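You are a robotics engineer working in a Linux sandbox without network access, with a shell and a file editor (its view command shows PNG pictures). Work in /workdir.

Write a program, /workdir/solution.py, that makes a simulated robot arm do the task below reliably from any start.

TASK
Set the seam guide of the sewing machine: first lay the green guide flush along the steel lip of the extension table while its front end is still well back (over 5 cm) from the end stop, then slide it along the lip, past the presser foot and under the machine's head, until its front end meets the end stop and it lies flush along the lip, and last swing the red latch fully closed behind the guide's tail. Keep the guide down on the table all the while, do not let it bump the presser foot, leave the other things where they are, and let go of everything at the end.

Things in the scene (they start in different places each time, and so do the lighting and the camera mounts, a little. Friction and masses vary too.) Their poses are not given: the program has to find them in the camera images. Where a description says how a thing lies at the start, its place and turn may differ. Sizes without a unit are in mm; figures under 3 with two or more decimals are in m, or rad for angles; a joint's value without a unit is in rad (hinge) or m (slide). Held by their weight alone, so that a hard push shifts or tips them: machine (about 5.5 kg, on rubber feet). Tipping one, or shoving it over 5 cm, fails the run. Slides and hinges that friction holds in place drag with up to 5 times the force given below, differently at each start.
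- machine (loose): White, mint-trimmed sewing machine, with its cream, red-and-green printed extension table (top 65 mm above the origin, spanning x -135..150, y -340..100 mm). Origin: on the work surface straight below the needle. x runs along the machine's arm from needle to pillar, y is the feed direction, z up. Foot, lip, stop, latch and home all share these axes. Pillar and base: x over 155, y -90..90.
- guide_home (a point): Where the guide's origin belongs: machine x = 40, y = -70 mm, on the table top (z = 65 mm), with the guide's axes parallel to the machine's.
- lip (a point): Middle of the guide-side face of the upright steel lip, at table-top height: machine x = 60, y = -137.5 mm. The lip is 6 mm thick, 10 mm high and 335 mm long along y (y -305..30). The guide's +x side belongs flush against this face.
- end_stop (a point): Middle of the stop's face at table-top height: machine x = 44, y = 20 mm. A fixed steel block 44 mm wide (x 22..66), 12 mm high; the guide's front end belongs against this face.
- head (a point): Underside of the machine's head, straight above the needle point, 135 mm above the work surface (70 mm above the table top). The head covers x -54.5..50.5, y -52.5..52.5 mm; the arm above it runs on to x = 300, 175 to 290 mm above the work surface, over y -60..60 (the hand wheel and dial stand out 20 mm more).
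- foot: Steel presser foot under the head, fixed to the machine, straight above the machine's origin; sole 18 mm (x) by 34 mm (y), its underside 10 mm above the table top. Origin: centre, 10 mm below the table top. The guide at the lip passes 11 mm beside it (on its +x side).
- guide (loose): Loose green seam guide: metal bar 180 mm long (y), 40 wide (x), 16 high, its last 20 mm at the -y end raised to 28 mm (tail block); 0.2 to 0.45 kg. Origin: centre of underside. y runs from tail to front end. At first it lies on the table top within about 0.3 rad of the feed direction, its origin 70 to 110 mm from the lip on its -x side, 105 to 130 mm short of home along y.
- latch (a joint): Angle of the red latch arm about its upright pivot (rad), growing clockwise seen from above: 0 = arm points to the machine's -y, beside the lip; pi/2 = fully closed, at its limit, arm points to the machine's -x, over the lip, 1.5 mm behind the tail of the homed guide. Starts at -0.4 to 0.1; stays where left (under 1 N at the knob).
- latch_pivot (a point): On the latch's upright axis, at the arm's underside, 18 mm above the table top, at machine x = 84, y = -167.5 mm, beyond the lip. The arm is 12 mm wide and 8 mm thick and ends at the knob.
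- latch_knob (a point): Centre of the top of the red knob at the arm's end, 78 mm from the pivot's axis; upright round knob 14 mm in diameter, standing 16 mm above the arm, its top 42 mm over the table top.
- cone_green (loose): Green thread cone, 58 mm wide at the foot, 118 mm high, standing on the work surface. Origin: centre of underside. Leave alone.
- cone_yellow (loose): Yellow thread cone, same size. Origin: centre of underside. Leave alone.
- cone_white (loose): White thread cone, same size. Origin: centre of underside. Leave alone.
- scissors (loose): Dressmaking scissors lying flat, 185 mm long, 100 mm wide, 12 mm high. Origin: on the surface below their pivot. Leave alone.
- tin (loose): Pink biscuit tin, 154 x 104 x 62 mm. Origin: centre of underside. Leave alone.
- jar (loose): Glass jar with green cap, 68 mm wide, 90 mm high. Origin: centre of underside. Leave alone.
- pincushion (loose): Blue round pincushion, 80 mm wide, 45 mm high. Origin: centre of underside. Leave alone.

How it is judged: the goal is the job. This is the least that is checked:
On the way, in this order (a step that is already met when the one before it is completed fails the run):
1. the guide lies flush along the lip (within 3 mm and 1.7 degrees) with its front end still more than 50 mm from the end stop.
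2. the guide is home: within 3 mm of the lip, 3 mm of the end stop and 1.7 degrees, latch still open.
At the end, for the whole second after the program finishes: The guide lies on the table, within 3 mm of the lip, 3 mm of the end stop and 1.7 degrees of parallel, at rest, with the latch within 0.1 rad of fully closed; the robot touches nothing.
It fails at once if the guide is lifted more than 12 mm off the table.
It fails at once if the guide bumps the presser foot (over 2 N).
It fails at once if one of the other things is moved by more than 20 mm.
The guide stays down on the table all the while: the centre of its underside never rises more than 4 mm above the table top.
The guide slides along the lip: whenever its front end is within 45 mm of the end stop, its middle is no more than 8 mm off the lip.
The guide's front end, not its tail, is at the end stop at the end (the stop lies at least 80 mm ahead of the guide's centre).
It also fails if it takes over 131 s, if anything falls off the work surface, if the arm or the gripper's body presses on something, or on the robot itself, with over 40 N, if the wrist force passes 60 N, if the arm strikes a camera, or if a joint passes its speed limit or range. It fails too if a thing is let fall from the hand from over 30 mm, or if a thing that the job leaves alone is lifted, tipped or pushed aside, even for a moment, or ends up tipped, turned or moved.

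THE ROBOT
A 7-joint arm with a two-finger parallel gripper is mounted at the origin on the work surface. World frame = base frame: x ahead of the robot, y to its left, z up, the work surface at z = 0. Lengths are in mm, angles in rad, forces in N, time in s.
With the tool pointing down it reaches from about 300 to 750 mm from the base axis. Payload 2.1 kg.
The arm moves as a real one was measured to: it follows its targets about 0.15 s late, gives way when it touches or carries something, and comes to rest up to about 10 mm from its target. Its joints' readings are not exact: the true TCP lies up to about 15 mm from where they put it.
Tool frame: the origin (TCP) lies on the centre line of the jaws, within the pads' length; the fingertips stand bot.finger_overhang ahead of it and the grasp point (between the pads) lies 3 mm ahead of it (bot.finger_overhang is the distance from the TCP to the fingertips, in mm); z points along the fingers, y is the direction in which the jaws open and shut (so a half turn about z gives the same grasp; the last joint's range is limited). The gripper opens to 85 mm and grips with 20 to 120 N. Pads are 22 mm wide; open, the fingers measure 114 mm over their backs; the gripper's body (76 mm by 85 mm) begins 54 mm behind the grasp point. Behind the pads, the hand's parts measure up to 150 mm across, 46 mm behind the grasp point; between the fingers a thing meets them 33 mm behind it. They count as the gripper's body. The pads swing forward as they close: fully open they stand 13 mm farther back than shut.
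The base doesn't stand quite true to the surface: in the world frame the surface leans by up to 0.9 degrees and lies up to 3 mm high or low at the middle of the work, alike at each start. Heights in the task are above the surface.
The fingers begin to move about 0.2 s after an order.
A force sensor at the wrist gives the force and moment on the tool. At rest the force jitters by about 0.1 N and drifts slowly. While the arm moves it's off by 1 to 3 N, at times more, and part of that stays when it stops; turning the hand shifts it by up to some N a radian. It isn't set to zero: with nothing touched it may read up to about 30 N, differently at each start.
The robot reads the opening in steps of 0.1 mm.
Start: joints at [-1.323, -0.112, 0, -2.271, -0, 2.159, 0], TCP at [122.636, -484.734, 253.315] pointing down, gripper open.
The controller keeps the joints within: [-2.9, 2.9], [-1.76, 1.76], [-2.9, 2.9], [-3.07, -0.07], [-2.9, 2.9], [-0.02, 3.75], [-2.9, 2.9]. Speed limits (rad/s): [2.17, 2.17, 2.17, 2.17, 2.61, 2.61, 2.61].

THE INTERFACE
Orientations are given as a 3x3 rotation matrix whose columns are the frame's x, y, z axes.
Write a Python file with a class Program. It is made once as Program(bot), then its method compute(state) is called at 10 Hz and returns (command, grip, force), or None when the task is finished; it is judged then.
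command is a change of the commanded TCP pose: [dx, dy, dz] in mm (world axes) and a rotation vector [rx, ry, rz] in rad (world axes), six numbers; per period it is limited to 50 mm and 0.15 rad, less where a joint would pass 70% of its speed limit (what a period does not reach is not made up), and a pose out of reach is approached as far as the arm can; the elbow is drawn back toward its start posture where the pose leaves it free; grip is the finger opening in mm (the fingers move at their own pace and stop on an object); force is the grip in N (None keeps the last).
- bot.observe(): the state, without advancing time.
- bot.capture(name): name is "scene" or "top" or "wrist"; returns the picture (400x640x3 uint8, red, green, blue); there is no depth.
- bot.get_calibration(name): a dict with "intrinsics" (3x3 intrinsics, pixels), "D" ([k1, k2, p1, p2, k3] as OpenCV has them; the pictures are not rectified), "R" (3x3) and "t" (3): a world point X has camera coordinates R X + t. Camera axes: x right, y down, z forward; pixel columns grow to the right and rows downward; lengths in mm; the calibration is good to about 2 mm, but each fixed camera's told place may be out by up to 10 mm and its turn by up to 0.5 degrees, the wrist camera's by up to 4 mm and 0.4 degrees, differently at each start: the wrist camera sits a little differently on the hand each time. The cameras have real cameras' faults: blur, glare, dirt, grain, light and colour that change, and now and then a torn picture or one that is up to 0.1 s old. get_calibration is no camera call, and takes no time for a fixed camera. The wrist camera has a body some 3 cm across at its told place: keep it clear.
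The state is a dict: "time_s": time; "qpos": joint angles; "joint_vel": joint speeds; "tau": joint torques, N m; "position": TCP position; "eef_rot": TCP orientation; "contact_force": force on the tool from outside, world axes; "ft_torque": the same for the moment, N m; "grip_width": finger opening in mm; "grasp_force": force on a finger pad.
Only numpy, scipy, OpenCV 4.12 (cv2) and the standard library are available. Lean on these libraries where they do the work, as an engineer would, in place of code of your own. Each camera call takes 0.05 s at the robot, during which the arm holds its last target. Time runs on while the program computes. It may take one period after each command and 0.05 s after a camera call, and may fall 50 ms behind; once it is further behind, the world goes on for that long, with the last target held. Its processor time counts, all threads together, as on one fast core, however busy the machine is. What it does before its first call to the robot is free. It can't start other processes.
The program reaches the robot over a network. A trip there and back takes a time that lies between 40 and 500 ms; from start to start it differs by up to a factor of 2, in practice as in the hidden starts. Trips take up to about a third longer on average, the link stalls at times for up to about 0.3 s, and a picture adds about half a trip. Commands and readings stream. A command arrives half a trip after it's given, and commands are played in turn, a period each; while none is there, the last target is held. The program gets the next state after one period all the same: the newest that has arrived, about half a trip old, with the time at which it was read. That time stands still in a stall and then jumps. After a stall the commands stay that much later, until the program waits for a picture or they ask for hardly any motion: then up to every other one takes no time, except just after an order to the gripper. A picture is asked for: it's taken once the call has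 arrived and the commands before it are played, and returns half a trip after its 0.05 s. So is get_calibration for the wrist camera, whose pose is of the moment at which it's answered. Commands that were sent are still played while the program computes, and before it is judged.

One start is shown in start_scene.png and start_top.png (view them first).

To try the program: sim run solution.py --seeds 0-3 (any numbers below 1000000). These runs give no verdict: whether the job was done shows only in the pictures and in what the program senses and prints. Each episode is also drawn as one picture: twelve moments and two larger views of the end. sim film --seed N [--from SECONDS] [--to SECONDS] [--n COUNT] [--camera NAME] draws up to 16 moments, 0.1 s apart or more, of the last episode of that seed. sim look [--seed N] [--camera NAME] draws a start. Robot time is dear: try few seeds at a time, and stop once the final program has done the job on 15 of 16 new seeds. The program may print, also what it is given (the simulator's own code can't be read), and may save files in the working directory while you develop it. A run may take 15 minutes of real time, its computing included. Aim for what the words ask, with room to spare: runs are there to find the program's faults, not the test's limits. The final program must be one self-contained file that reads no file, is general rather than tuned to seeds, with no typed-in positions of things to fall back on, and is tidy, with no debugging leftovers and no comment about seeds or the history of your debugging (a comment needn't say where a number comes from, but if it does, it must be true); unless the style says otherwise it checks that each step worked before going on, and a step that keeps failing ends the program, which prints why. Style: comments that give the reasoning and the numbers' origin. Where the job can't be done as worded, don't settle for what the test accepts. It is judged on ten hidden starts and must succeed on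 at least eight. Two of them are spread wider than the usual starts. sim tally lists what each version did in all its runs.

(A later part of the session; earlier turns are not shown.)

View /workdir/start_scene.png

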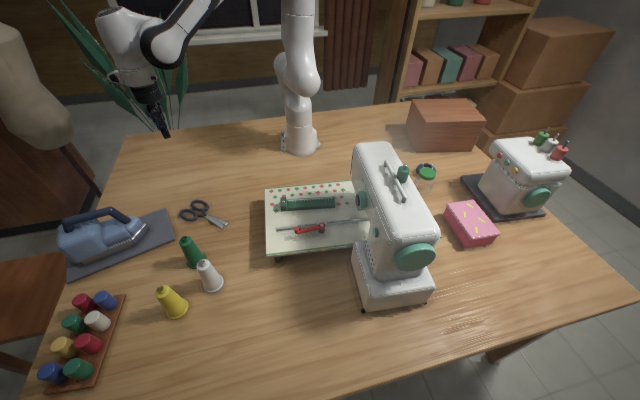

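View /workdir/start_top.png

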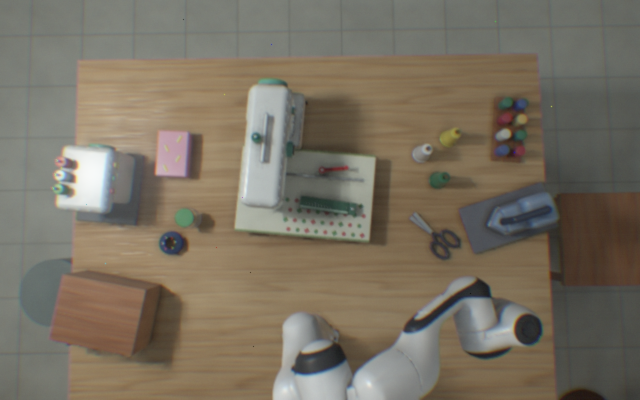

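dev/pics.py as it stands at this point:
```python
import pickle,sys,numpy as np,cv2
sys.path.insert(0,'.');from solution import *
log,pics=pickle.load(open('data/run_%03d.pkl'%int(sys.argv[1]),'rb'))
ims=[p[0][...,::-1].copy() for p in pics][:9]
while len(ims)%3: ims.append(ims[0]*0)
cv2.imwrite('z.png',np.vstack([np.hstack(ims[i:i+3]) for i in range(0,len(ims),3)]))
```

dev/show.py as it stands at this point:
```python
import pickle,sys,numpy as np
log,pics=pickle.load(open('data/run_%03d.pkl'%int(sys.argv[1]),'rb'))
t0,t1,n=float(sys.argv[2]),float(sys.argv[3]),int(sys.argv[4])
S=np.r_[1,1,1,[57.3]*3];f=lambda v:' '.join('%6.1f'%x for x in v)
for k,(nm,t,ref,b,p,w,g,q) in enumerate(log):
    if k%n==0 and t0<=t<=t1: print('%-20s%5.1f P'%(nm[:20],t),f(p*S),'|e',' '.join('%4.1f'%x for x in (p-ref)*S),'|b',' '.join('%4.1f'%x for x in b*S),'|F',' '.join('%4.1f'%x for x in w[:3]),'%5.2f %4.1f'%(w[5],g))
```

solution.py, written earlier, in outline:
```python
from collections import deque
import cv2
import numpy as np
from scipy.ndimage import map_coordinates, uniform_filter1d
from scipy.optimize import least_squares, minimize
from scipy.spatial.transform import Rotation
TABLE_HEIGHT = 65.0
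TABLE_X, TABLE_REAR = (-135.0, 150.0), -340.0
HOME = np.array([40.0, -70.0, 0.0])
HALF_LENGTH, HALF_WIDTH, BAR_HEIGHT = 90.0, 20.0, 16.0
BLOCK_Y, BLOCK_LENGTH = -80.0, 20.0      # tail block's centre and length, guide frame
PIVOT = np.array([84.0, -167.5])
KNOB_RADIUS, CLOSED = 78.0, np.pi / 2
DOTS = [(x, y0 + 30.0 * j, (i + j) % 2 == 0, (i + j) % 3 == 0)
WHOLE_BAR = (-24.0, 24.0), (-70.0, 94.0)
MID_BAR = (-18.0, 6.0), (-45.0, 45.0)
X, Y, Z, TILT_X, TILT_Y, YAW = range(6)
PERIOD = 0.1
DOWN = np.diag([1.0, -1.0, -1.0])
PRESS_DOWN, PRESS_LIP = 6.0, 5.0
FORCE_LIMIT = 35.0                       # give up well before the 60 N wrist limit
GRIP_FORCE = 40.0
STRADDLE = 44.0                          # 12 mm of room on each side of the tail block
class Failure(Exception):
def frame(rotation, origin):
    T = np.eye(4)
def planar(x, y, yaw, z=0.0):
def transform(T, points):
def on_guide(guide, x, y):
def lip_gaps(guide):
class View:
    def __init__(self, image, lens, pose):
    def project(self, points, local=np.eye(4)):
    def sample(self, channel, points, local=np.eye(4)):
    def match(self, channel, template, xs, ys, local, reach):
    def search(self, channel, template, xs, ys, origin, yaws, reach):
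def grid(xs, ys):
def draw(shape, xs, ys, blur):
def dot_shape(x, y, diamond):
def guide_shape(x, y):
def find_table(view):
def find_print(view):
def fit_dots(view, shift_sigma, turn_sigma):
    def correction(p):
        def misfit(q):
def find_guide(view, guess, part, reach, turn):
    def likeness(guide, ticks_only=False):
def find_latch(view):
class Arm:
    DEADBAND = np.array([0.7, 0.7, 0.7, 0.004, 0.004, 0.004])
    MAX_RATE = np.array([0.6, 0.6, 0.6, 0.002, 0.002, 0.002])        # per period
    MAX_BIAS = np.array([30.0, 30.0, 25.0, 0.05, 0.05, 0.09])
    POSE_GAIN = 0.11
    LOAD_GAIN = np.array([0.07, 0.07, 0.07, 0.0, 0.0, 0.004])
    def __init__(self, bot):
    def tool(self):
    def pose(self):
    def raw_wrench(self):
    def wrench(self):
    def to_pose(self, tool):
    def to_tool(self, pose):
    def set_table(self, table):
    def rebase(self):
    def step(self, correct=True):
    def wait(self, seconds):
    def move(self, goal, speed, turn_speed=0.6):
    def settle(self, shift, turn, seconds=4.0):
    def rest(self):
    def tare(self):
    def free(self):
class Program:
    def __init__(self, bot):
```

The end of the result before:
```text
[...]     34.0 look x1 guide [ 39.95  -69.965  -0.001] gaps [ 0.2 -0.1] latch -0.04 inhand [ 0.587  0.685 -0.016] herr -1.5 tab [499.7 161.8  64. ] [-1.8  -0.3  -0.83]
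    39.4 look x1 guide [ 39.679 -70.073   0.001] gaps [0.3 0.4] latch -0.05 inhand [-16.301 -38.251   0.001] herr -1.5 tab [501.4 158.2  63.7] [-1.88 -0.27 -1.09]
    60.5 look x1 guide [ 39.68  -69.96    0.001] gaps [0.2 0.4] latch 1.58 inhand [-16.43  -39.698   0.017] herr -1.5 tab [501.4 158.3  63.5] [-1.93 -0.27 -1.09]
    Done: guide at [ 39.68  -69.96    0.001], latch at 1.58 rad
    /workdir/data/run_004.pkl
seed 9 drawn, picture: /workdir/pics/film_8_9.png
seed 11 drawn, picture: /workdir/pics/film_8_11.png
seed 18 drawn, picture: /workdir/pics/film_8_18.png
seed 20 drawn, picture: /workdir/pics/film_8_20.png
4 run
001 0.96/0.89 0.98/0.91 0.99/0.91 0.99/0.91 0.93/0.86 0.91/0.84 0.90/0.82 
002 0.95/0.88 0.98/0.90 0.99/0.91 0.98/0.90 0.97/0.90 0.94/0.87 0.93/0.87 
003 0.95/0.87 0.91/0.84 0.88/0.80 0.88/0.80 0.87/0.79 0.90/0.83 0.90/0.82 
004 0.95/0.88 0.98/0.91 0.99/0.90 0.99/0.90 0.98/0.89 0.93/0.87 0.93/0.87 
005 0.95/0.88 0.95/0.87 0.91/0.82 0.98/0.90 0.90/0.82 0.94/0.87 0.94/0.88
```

```bash
cd /workdir; cat > dev/audit.py <<'E'
import pickle,sys,glob,numpy as np,cv2
sys.path.insert(0,'.');from solution import *
np.set_printoptions(precision=1,suppress=True,linewidth=200,floatmode='fixed')
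xs,ys=(np.arange(*r,.5) for r in MID_BAR);T=draw(guide_shape,xs,ys,.5);P=grid(xs,ys);hp=lambda a:(a-uniform_filter1d(a,20,axis=1)).ravel()
for f in sorted(glob.glob('data/run_*.pkl'))[int(sys.argv[1]):]:
  log,pics=pickle.load(open(f,'rb'))
  L=lambda pre,k:np.array([l[k] for l in log if l[0].startswith(pre)])
  held=('lay_flush','slide_home');W=L(held,5);Pp=L(held,4);S=L('slide_home',5);Sp=L('slide_home',4)
  lat=np.array([np.r_[l[4],l[5]] for l in log if l[0]=='close_latch']);r=np.linalg.norm(lat[:,:2]-PIVOT,axis=1)
  lifts=[]
  for p in pics:
    if len(p)<6 or abs(p[3]['grip_width']-20)>3: continue
    v=View(*p[:3]);v.pose=v.pose@fit_dots(v,5,.008);g=p[5];im=np.log(v.image[...,0]+8)
    def c(u):
        s=v.sample(im,P,planar(g[0]+u[0],g[1]+u[1],g[2]+u[2]*.01,16+u[3])@frame(Rotation.from_euler('x',u[4]*.01).as_matrix(),[0,0,0]))
        return -np.corrcoef(hp(s),hp(T))[0,1]-np.corrcoef(s.ravel(),T.ravel())[0,1]
    lifts.append(minimize(c,np.zeros(5),method='Powell').x[3])
  q=np.array([l[7] for l in log])
  print(f[-7:-4],'Fz %.1f..%.1f'%(W[:,2].min(),W[:,2].max()),'pitch up %.1f'%np.degrees(Pp[:,3].max()-Pp[0,3]),'lipF %.1f..%.1f'%((-S[:,0]).min(),(-S[:,0]).max()),'Mz %.2f..%.2f'%(S[:,5].min(),S[:,5].max()),'dx %.1f dyaw %.1f'%(np.ptp(Sp[:,0]),np.degrees(np.ptp(Sp[:,5]))),'Fy %.1f'%(-S[:,1]).max(),'lift',np.array(lifts),'| latch z %.0f..%.0f r %.0f..%.0f F %.0f'%(lat[:,2].min(),lat[:,2].max(),r.min(),r.max(),np.linalg.norm(lat[:,6:9],axis=1).max()),'q4 %.2f q7 %.2f'%(q[:,3].max(),q[:,6].min()))
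E
python3 dev/audit.py 1; python3 dev/pics.py 3; python3 dev/show.py 5 11 36 5
```

View /workdir/z.png

```text
001 Fz 2.6..12.0 pitch up 0.5 lipF 4.0..11.0 Mz 0.37..0.50 dx 0.9 dyaw 0.1 Fy 7.3 lift [0.0 0.1 0.1] | latch z 13..21 r 76..82 F 10 q4 -1.45 q7 -1.95
002 Fz 1.6..11.8 pitch up 0.3 lipF 2.8..8.8 Mz 0.13..0.45 dx 1.0 dyaw 0.6 Fy 8.0 lift [0.0 0.1 0.1] | latch z 17..25 r 74..81 F 8 q4 -1.77 q7 -1.58
003 Fz 2.6..9.5 pitch up 0.2 lipF 2.2..6.4 Mz 0.27..0.45 dx 1.4 dyaw 0.3 Fy 8.6 lift [0.1 0.2 0.2] | latch z 14..21 r 75..80 F 8 q4 -1.52 q7 -1.72
004 Fz 2.2..13.0 pitch up 0.5 lipF 2.5..9.9 Mz 0.32..0.48 dx 0.9 dyaw 0.2 Fy 7.3 lift [0.0 0.0 0.1] | latch z 13..22 r 76..80 F 8 q4 -1.93 q7 -1.69
005 Fz 2.9..11.9 pitch up 0.1 lipF 3.7..10.0 Mz 0.35..0.50 dx 1.0 dyaw 0.1 Fy 8.1 lift [0.2 0.1 0.3] | latch z 16..23 r 72..82 F 8 q4 -1.40 q7 -2.09
grasp/tare           11.6 P   13.6 -251.4   49.5   -0.0   -0.0   25.6 |e -0.0 -0.0 -0.0 -0.0  0.0  0.0 |b  2.2 -2.7 -0.0 -0.9 -1.0  1.2 |F -0.4  0.3 -0.3  0.01 44.0
grasp/move           12.1 P   13.6 -251.7   49.5   -0.1   -0.0   25.6 |e  0.3 -2.2  8.5 -0.1 -0.0 -0.1 |b  2.2 -2.7 -0.0 -0.9 -1.0  1.2 |F -0.1 -0.3 -0.3 -0.00 44.0
grasp/settle         12.6 P   10.7 -249.4   43.6   -0.1    0.0   25.8 |e -2.5 -0.6  5.6 -0.1  0.0  0.1 |b  2.6 -2.7 -0.0 -0.9 -1.0  1.2 |F  0.5 -0.2 -0.2 -0.00 44.0
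grasp/settle         13.1 P   10.9 -249.0   40.2   -0.2   -0.1   25.9 |e -2.3 -0.2  2.2 -0.2 -0.1  0.2 |b  4.0 -2.7 -0.4 -0.9 -1.0  1.2 |F -0.2 -0.3  0.2  0.00 44.0
grasp/settle         13.6 P   11.2 -249.0   40.3   -0.3   -0.1   25.9 |e -2.0 -0.2  2.3 -0.3 -0.1  0.2 |b  5.2 -2.7 -1.7 -0.8 -1.0  1.2 |F -0.1 -0.4 -0.0  0.00 44.0
grasp                14.1 P   11.4 -249.4   38.9   -0.4   -0.1   25.9 |e -1.8 -0.6  2.9 -0.4 -0.1  0.2 |b  6.2 -2.7 -2.3 -0.6 -1.0  1.2 |F  0.1 -0.4 -0.3  0.01 44.0
grasp                14.6 P   11.6 -249.8   36.4   -0.4   -0.1   26.0 |e -1.6 -1.0  5.4 -0.4 -0.1  0.3 |b  7.1 -2.3 -2.3 -0.4 -1.0  1.1 |F  0.6 -0.0 -0.1  0.01 44.0
grasp                15.1 P   12.1 -249.9   31.3   -0.4   -0.1   26.0 |e -1.1 -1.1  5.3 -0.4 -0.1  0.3 |b  7.9 -1.7 -2.3 -0.2 -1.0  0.9 |F  0.1  0.5  0.1  0.00 44.0
grasp                15.5 P   12.8 -249.9   26.5   -0.3   -0.1   26.0 |e -0.4 -1.1  5.5 -0.3 -0.1  0.3 |b  8.0 -1.1 -2.3 -0.0 -1.0  0.7 |F  0.1 -0.3  0.0  0.01 44.0
grasp                16.0 P   13.0 -249.9   21.5   -0.3   -0.0   26.0 |e -0.2 -1.1  5.5 -0.3 -0.0  0.3 |b  8.0 -0.5 -2.3  0.2 -1.0  0.5 |F -0.1 -0.3  0.0 -0.00 44.0
grasp                16.6 P   13.2 -249.6   16.5   -0.2   -0.0   26.0 |e -0.0 -0.8  5.5 -0.2 -0.0  0.3 |b  8.0  0.1 -2.3  0.3 -1.0  0.4 |F  0.1 -0.6 -0.2  0.01 44.0
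grasp/wait           17.1 P   13.4 -249.3   13.4   -0.1   -0.0   25.8 |e  0.2 -0.5  4.4 -0.1 -0.0  0.1 |b  8.0  0.1 -2.3  0.3 -1.0  0.3 |F -0.7 -0.3  2.6  0.04 44.0
grasp/wait           17.6 P   13.3 -249.3   13.4   -0.0   -0.0   25.8 |e  0.1 -0.5  4.4 -0.0 -0.0  0.1 |b  8.0  0.1 -2.3  0.3 -1.0  0.3 |F -1.1 -0.4  4.1  0.04 44.0
grasp/wait           18.0 P   16.5 -249.3   15.6   -0.0   -0.4   25.6 |e  3.3 -0.5  6.6 -0.0 -0.4 -0.1 |b  8.0  0.1 -1.5  0.3 -1.0  0.3 |F -0.4 -0.1  6.9  0.03 18.8
grasp/wait           18.6 P   16.6 -249.2   15.7   -0.0   -0.4   25.6 |e  3.3 -0.4  6.7 -0.0 -0.4 -0.1 |b  8.0  0.1 -0.2  0.3 -1.0  0.3 |F -0.6 -0.0  7.8  0.03 18.8
grasp/look/rest      19.0 P   16.6 -249.3   15.7   -0.0   -0.4   25.6 |e  3.4 -0.5  6.7 -0.0 -0.4 -0.1 |b  8.0  0.1  0.1  0.3 -1.0  0.3 |F -1.0 -0.0  7.2  0.04 18.8
lay_flush/move       20.1 P   16.5 -250.5   16.1    0.1   -0.7   25.5 |e -0.7  0.2  0.0 -0.0 -0.0  0.8 |b  4.7  0.5 -6.2  0.3 -0.6  0.4 |F -1.0  0.0  7.2  0.04 18.8
lay_flush/move       20.6 P   16.5 -250.6   16.1    0.2   -0.7   25.4 |e -3.1  1.0  0.0  0.0 -0.0  3.6 |b  4.7  0.5 -5.9  0.3 -0.6  0.4 |F -1.2  0.2  6.5  0.11 18.8
lay_flush/move       21.1 P   16.6 -251.6   16.2    0.2   -0.7   23.8 |e -6.6  1.2  0.1  0.1 -0.0  6.2 |b  5.0  0.5 -6.6  0.3 -0.6  0.4 |F -0.8 -0.2  3.5  0.10 18.8
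lay_flush/move       21.6 P   20.5 -253.1   16.2    0.2   -0.9   19.9 |e -7.0  1.1  0.1  0.1 -0.3  7.2 |b  5.3  0.5 -7.4  0.3 -0.6  0.4 |F -1.3 -0.5  4.3  0.14 18.8
lay_flush/move       22.1 P   26.2 -254.7   16.3    0.2   -1.3   15.0 |e -5.6  0.9  0.2  0.0 -0.6  7.3 |b  5.3  0.5 -7.7  0.3 -0.3  0.4 |F -1.6 -0.4  5.7  0.17 18.8
lay_flush/move       22.6 P   32.3 -256.3   16.5    0.1   -1.6    9.9 |e -3.0  0.6  0.4 -0.0 -0.9  6.5 |b  5.3  0.5 -7.7  0.3  0.1  0.4 |F -1.3 -0.5  6.2  0.20 18.8
lay_flush/move       23.1 P   36.6 -257.6   16.4    0.1   -1.4    5.7 |e -1.2  0.1  0.4 -0.1 -0.7  5.0 |b  5.3  0.5 -7.6  0.3  0.6  0.4 |F -1.5 -0.4  6.4  0.17 18.8
lay_flush/settle     23.6 P   38.6 -258.3   16.4    0.1   -0.8    2.6 |e  0.2 -0.4  0.3 -0.0 -0.2  2.8 |b  5.3  0.5 -7.6  0.3  0.8  0.4 |F -2.0 -0.5  6.4  0.13 18.8
lay_flush/settle     24.1 P   38.8 -258.3   16.3    0.2   -0.5    1.3 |e  0.3 -0.4  0.3  0.0  0.1  1.5 |b  5.3  0.5 -7.5  0.3  0.8 -0.1 |F -2.8 -0.4  6.1  0.13 18.8
lay_flush/settle     24.6 P   38.9 -258.3   16.4    0.2   -0.6    0.8 |e  0.4 -0.4  0.3  0.0  0.1  0.9 |b  5.3  0.5 -7.5  0.3  0.8 -0.7 |F -2.6 -0.0  6.1  0.13 18.8
lay_flush/settle     25.1 P   38.9 -258.4   16.4    0.2   -0.6    0.2 |e  0.5 -0.5  0.3  0.0  0.1  0.4 |b  5.3  0.5 -7.4  0.3  0.8 -1.0 |F -2.8  0.3  6.1  0.13 18.8
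lay_flush/move       25.6 P   39.0 -258.4   16.4    0.2   -0.6   -0.2 |e -3.2 -0.5  0.3  0.0  0.1  0.8 |b  5.3  0.5 -7.3  0.3  0.8 -1.0 |F -2.9  0.1  6.1  0.13 18.8
lay_flush/look/rest  26.1 P   39.1 -258.4   16.4    0.2   -0.2   -0.6 |e -3.4 -0.5  0.3  0.1  0.5  0.4 |b  5.3  0.5 -7.3  0.3  0.8 -1.0 |F -5.3  0.4  6.5  0.34 18.8
slide_home           27.1 P   38.6 -258.1   15.8   -0.3    0.2   -0.5 |e -0.0 -8.8 -0.0 -0.0  0.0 -0.0 |b  8.6  1.0 -7.5  0.2  0.2 -1.4 |F -5.4  0.2  6.6  0.35 18.8
slide_home           27.6 P   38.7 -256.3   15.8   -0.2    0.3   -0.6 |e  0.0 -18.0 -0.1  0.0  0.1 -0.1 |b  8.1  1.0 -7.0  0.2  0.2 -1.4 |F -7.4 -5.6  9.7  0.47 18.8
slide_home           28.1 P   38.7 -248.4   16.0   -0.3    0.6   -0.6 |e  0.1 -21.1  0.1 -0.0  0.5 -0.1 |b  6.7  1.0 -5.1  0.2  0.1 -1.3 |F -10.0 -6.7 11.9  0.49 18.8
slide_home           28.6 P   38.7 -237.9   16.3   -0.3    1.0   -0.5 |e  0.1 -21.6  0.5 -0.0  0.8 -0.1 |b  5.2  1.0 -3.4  0.2 -0.3 -1.2 |F -9.0 -6.1 10.0  0.47 18.8
slide_home           29.1 P   38.4 -223.9   16.6   -0.1    1.1   -0.5 |e -0.2 -18.6  0.7  0.2  0.9 -0.0 |b  4.4  1.0 -2.4  0.2 -0.8 -1.2 |F -5.4 -4.4  7.9  0.40 18.8
slide_home           29.6 P   38.2 -210.9   16.8    0.0    1.1   -0.5 |e -0.4 -16.6  0.9  0.3  0.9 -0.0 |b  4.6  1.0 -2.1  0.1 -1.3 -1.2 |F -3.8 -4.6  7.0  0.38 18.8
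slide_home           30.1 P   38.1 -199.4   16.8    0.0    0.6   -0.5 |e -0.5 -16.1  1.0  0.3  0.5 -0.0 |b  4.9  1.0 -1.9 -0.1 -1.7 -1.2 |F -4.2 -3.5  6.6  0.39 18.8
slide_home           30.6 P   38.0 -188.3   16.9   -0.1    0.3   -0.5 |e -0.6 -16.1  1.1  0.2  0.1 -0.0 |b  5.2  1.0 -1.7 -0.2 -1.8 -1.2 |F -4.0 -4.1  6.5  0.41 18.8
slide_home           31.1 P   37.9 -177.2   17.1   -0.2    0.3   -0.5 |e -0.7 -15.4  1.3  0.1  0.1 -0.1 |b  5.4  1.0 -1.4 -0.2 -1.8 -1.2 |F -4.4 -3.9  7.0  0.41 18.8
slide_home           31.6 P   37.8 -166.7   17.3   -0.2    0.3   -0.5 |e -0.8 -10.9  1.4  0.1  0.1 -0.1 |b  5.4  1.0 -1.2 -0.2 -1.8 -1.2 |F -4.9 -3.8  6.7  0.41 18.8
slide_home           32.1 P   37.8 -160.7   17.4   -0.2    0.3   -0.5 |e -0.9 -8.4  1.6  0.1  0.1 -0.1 |b  5.5  1.0 -1.1 -0.2 -1.8 -1.2 |F -4.5 -3.8  6.0  0.41 18.8
slide_home           32.6 P   37.7 -157.2   17.5   -0.2    0.3   -0.5 |e -0.9 -8.4  1.6  0.1  0.1 -0.1 |b  5.6  1.0 -1.0 -0.2 -1.8 -1.2 |F -5.0 -3.6  6.6  0.40 18.8
slide_home           33.1 P   37.7 -153.7   17.5   -0.2    0.3   -0.5 |e -0.9 -8.4  1.7  0.1  0.2 -0.0 |b  5.7  1.0 -0.8 -0.2 -1.8 -1.2 |F -4.9 -4.2  6.4  0.41 18.8
slide_home           33.6 P   37.7 -150.2   17.6   -0.2    0.3   -0.5 |e -0.9 -8.4  1.8  0.1  0.2 -0.0 |b  5.7  1.0 -0.7 -0.2 -1.8 -1.2 |F -5.0 -3.9  6.2  0.40 18.8
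slide_home           34.1 P   37.7 -149.4   17.6   -0.3    0.4   -0.5 |e -0.9 -11.0  1.8 -0.0  0.2 -0.0 |b  5.7  1.0 -0.5 -0.2 -1.8 -1.2 |F -5.1 -6.3  6.7  0.42 18.8
slide_home/look/rest 34.6 P   37.7 -149.3   17.7   -0.5    0.4   -0.5 |e -0.9 -5.0  1.8 -0.2  0.2 -0.0 |b  5.7  1.0 -0.5 -0.2 -1.8 -1.2 |F -4.8 -7.1  6.0  0.42 18.8
let_go/wait          35.6 P   38.6 -150.3   16.5   -0.3    0.3   -0.6 |e -0.0 -0.0 -0.0 -0.0  0.0 -0.0 |b  6.7  6.2 -2.4  0.0 -1.9 -1.1 |F -4.8 -5.1  6.0  0.43 18.8
```

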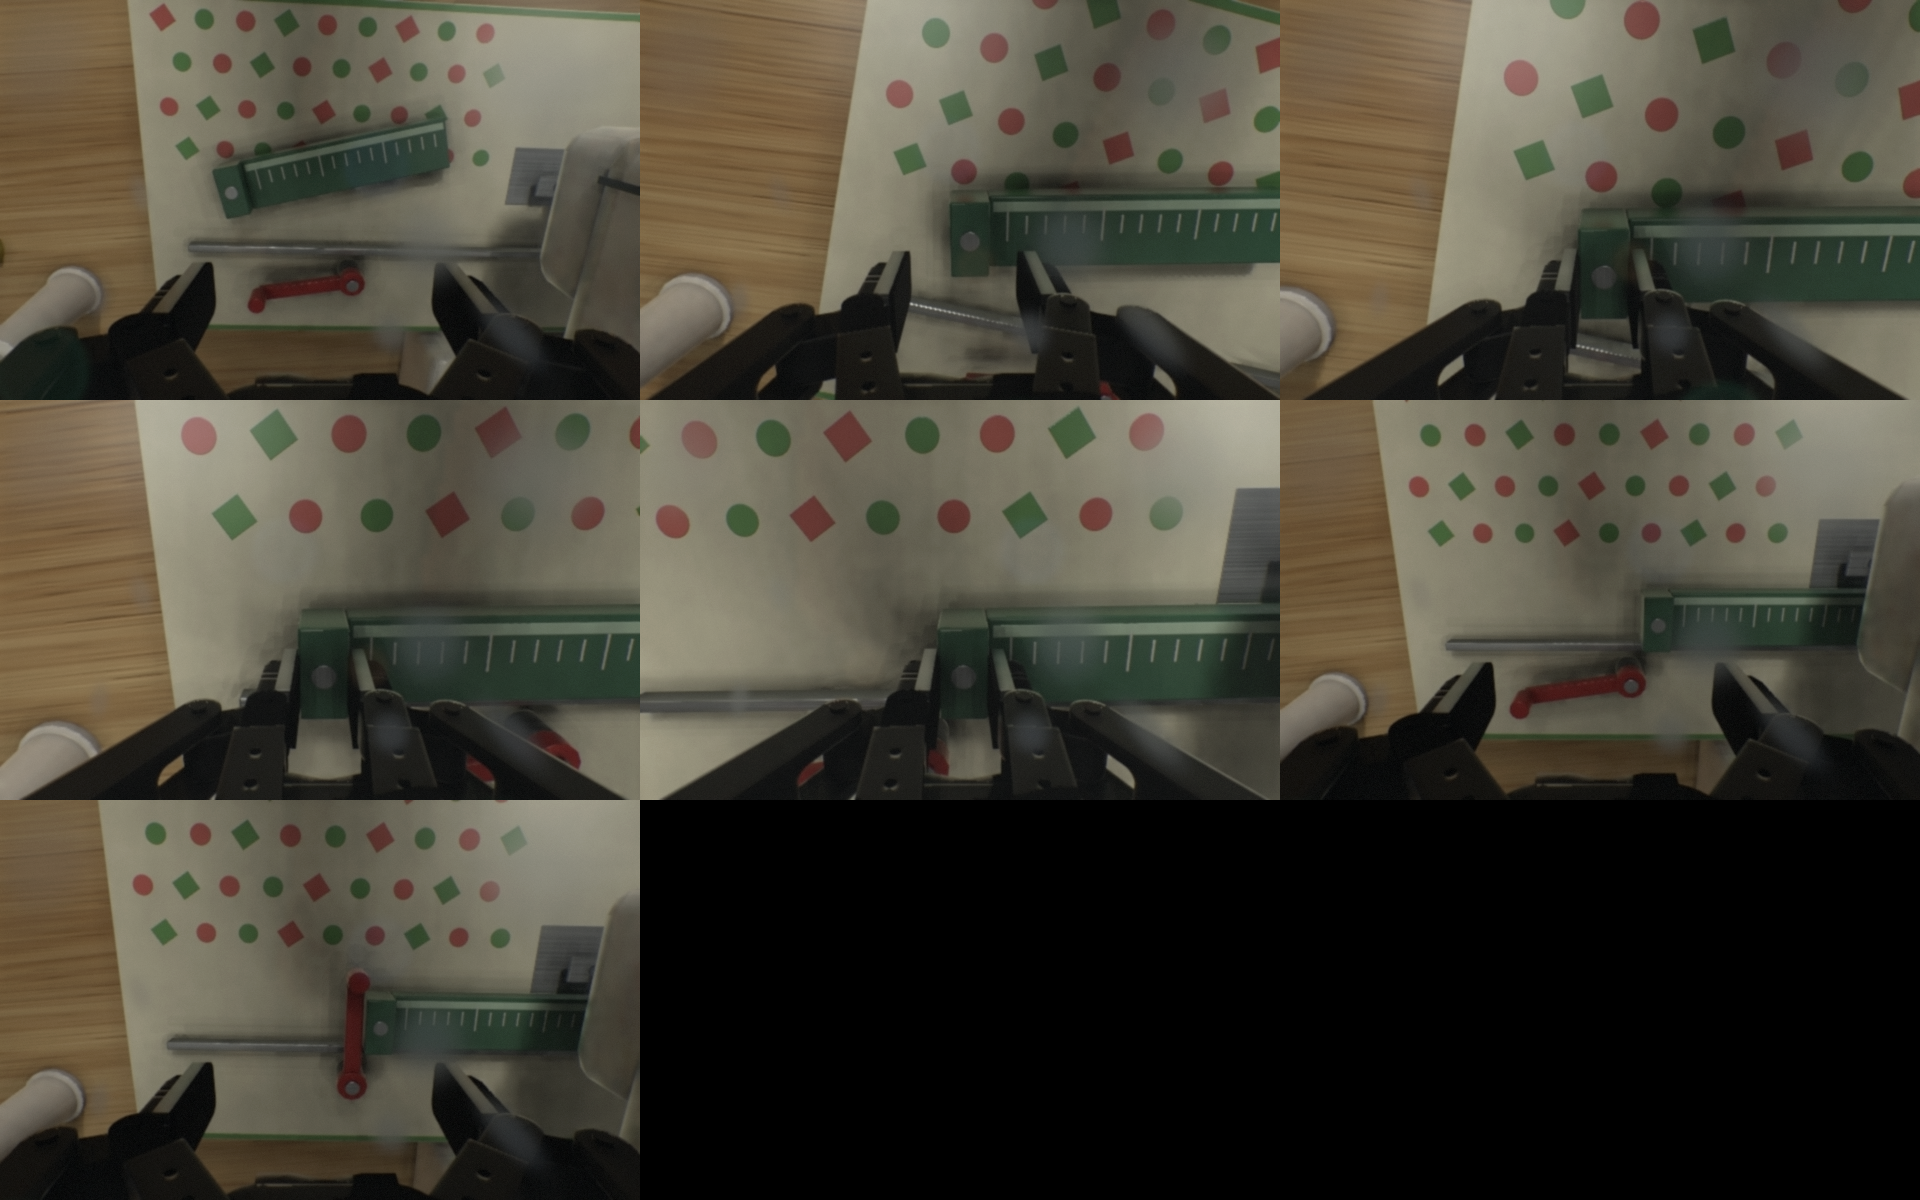

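```bash
cd /workdir; python3 dev/show.py 4 44 58 4 | cut -c1-190
```

```text
close_latch/tare     44.4 P  119.5 -236.5   60.0    0.6   -0.3   92.8 |e -0.1  2.3 -0.5  0.6 -0.3 -0.1 |b  8.5 -2.0 -2.7 -0.6 -1.0  1.1 |F  0.5 -0.5  0.2 -0.13  0.0
close_latch/move     44.8 P  120.7 -237.0   59.8    0.5   -0.4   92.8 |e  1.1  1.8  2.7  0.5 -0.4 -0.1 |b  8.3 -2.6 -2.7 -0.8 -0.9  1.1 |F -0.4 -0.0  0.2  0.00  0.0
close_latch/move     45.1 P  120.5 -237.3   59.3    0.4   -0.3   92.8 |e  0.9  1.5 13.6  0.4 -0.3 -0.1 |b  7.8 -3.3 -2.7 -1.0 -0.7  1.1 |F -0.4 -0.0  0.5  0.01  0.0
close_latch/move     45.6 P  119.3 -238.0   50.5    0.3    0.2   92.9 |e -0.3  0.8 18.6  0.3  0.2 -0.0 |b  7.8 -3.8 -2.7 -1.1 -0.7  1.1 |F -0.2 -0.1 -0.2 -0.00  0.0
close_latch/move     46.0 P  120.0 -238.7   37.1    0.1    0.3   93.0 |e  0.4  0.1 15.1  0.1  0.3  0.1 |b  7.8 -3.8 -2.7 -1.1 -0.8  1.1 |F -0.1 -0.3 -0.4 -0.01  0.0
close_latch/settle   46.4 P  121.0 -239.0   24.7    0.1    0.3   93.0 |e  1.4 -0.2  4.2  0.1  0.3  0.1 |b  7.4 -3.8 -2.7 -1.1 -1.0  1.1 |F -0.8  0.1 -0.1  0.01  0.0
close_latch/move     46.8 P  121.9 -239.3   20.1    0.0    0.2   93.0 |e  4.8 -0.3 -0.3  0.0  0.2  0.1 |b  6.6 -3.8 -2.7 -1.1 -1.0  1.1 |F -0.5  0.1 -0.0  0.00  0.0
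close_latch/move     47.1 P  122.0 -239.5   19.8   -0.0    0.1   93.0 |e 15.9  0.0 -0.6 -0.0  0.1  0.1 |b  5.5 -3.8 -2.7 -1.1 -1.0  1.1 |F -0.5  0.0  0.2 -0.00  0.0
close_latch          47.5 P  117.0 -240.2   13.9   -0.0    0.3   92.9 |e 15.1 -0.2 -6.5 -0.0  0.3  1.4 |b  5.3 -3.8 -1.1 -1.1 -1.1  1.1 |F  0.1  0.2 -0.0  0.00  0.0
close_latch          47.9 P  109.4 -240.6   15.0   -0.1    0.3   92.8 |e 14.9  0.9 -5.4 -0.1  0.3  7.1 |b  4.7 -3.8  1.3 -1.1 -1.2  1.1 |F -0.1 -0.3  0.0 -0.01  0.0
close_latch          48.4 P  106.7 -242.2   16.2   -0.3   -0.2   90.2 |e 19.6 -0.0 -4.2 -0.3 -0.2 10.2 |b  2.6 -3.8  3.2 -1.1 -1.2  1.1 |F  2.1  0.8 -1.0 -0.02 -0.0
close_latch          48.8 P   97.6 -244.6   17.4   -0.6   -0.2   84.7 |e 18.0 -2.5 -3.0 -0.6 -0.2 10.4 |b  0.8 -3.2  4.9 -0.9 -1.1  1.1 |F  2.1  0.6 -2.5  0.02 -0.0
close_latch          49.2 P   88.1 -246.1   19.3   -0.7   -0.1   79.1 |e 15.9 -4.8 -1.1 -0.7 -0.1 10.5 |b  0.0 -1.7  5.7 -0.6 -1.1  1.1 |F  2.1  0.3 -2.7  0.03 -0.0
close_latch          49.5 P   79.3 -246.0   20.4   -0.8   -0.1   73.6 |e 14.4 -6.3 -0.1 -0.8 -0.1 10.8 |b -0.1  0.0  5.7 -0.3 -1.1  1.1 |F  2.4 -0.7 -2.2  0.04 -0.0
close_latch          49.9 P   71.2 -245.1   20.7   -0.8   -0.0   68.1 |e 13.4 -7.6  0.2 -0.8 -0.0 11.0 |b -0.1  1.7  5.7  0.1 -1.1  1.1 |F  1.4 -1.3 -3.1  0.06 -0.0
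close_latch          50.3 P   63.3 -243.3   20.9   -0.6    0.1   62.4 |e 12.4 -8.8  0.4 -0.6  0.1 11.1 |b -0.1  3.3  5.7  0.4 -1.1  1.1 |F  0.7 -2.0 -2.2  0.09 -0.0
close_latch          50.8 P   55.4 -240.0   21.4   -0.4    0.2   56.6 |e 11.0 -9.1  0.9 -0.4  0.2 11.0 |b -0.1  4.6  5.5  0.6 -1.1  1.1 |F  0.9 -2.4 -1.4  0.11 -0.0
close_latch          51.1 P   47.9 -235.8   21.7   -0.2    0.3   50.9 |e  9.7 -9.2  1.3 -0.2  0.3 11.0 |b -0.1  5.4  5.0  0.7 -1.2  1.1 |F  1.0 -2.2 -0.8  0.14 -0.0
close_latch          51.5 P   40.9 -231.1   21.9   -0.1    0.3   45.2 |e  8.4 -9.4  1.4 -0.1  0.3 11.0 |b -0.1  5.5  4.3  0.7 -1.3  1.1 |F -0.3 -3.1 -0.4  0.14 -0.0
close_latch          51.9 P   34.9 -226.1   21.9    0.0    0.2   39.7 |e  7.5 -9.8  1.4  0.0  0.2 11.2 |b -0.1  5.5  3.7  0.7 -1.4  1.1 |F -0.9 -3.1  0.1  0.17 -0.0
close_latch          52.4 P   29.1 -220.4   21.8    0.1    0.1   33.7 |e  6.2 -10.0  1.4  0.1  0.1 10.9 |b -0.1  5.5  3.1  0.7 -1.4  1.1 |F -0.9 -3.6  1.1  0.17 -0.0
close_latch          52.8 P   24.1 -214.6   21.7    0.1    0.0   27.9 |e  5.2 -10.4  1.2  0.1  0.0 10.9 |b -0.1  5.5  2.5  0.7 -1.4  1.1 |F -1.6 -2.7  1.4  0.17 -0.0
close_latch          53.1 P   19.8 -208.3   21.4    0.2    0.0   22.1 |e  4.2 -10.8  0.9  0.2  0.0 10.8 |b -0.1  5.5  2.1  0.7 -1.4  1.1 |F -1.5 -2.5  1.7  0.17 -0.0
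close_latch          53.6 P   15.9 -201.5   21.0    0.2    0.0   16.2 |e  3.1 -11.0  0.6  0.2  0.0 10.7 |b -0.1  5.5  1.9  0.7 -1.4  1.1 |F -2.0 -2.0  1.4  0.17 -0.0
close_latch          54.0 P   12.9 -194.8   20.8    0.2    0.0   10.5 |e  1.9 -11.3  0.3  0.2  0.0 10.5 |b -0.1  5.5  1.9  0.7 -1.4  1.1 |F -1.4 -2.5  1.5  0.17 -0.0
close_latch          54.4 P   10.0 -187.2   20.8    0.3    0.1    4.6 |e -1.0 -6.5  0.3  0.3  0.1  4.6 |b -0.1  5.5  1.9  0.7 -1.4  1.1 |F -2.0 -2.1  1.8  0.18 -0.0
close_latch          54.7 P    9.0 -183.8   20.8    0.3    0.1    1.9 |e -2.0 -5.9  0.3  0.3  0.1  1.9 |b -0.1  5.5  1.9  0.7 -1.4  1.1 |F -2.1 -3.8  2.0  0.18 -0.0
close_latch          55.1 P    9.0 -183.6   20.8    0.3    0.1    1.6 |e -2.0 -8.5  0.3  0.3  0.1  1.6 |b -0.1  5.5  1.9  0.7 -1.4  1.1 |F -2.2 -5.5  2.1  0.20 -0.0
close_latch/free/mov 55.5 P    9.0 -183.3   20.8    0.3    0.1    1.5 |e -1.9 -14.9 -1.5 -0.3  1.5  0.4 |b  0.0  0.0  0.0  0.0  0.0  0.0 |F -2.1 -8.4  2.4  0.23 -0.0
close_latch/free/mov 56.0 P    8.9 -183.0   20.8    0.3    0.1    1.4 |e -0.4 -2.9 -0.3 -0.1  0.3 -0.0 |b  0.0  0.0  0.0  0.0  0.0  0.0 |F -2.3 -10.5  2.5  0.24 -0.0
close_latch/move     56.4 P    8.9 -183.5   20.8    0.3    0.1    1.3 |e -0.0  3.4 -0.0 -0.0  0.0 -0.2 |b  0.0  0.0  0.0  0.0  0.0  0.0 |F -2.1 -5.3  2.3  0.20 -0.0
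close_latch/move     56.8 P    8.9 -184.2   20.7    0.3    0.1    1.3 |e -0.1 13.1 -0.0 -0.0  0.0 -0.2 |b  0.0  0.0  0.0  0.0  0.0  0.0 |F -0.6  0.2  0.3  0.13 -0.0
close_latch/move     57.2 P    8.5 -193.8   20.4    0.3    0.2    0.5 |e -0.5  3.5 -11.8 -0.0  0.0 -0.9 |b  0.0  0.0  0.0  0.0  0.0  0.3 |F -0.9  0.7 -0.4  0.13  0.0
close_latch/move     57.5 P    9.4 -196.8   21.1    0.3    0.0    0.6 |e  0.4  0.5 -32.4 -0.0 -0.1 -0.9 |b  0.0  0.0  0.0  0.0  0.0  0.7 |F -1.0  0.8 -0.4  0.13  0.0
close_latch/move     58.0 P   14.0 -196.4   39.7    0.3   -0.8    1.0 |e  5.0  0.9 -25.3 -0.0 -0.9 -0.5 |b -1.9 -0.2  0.0  0.0  0.3  1.0 |F -0.7  1.0  0.0  0.13  0.0
```

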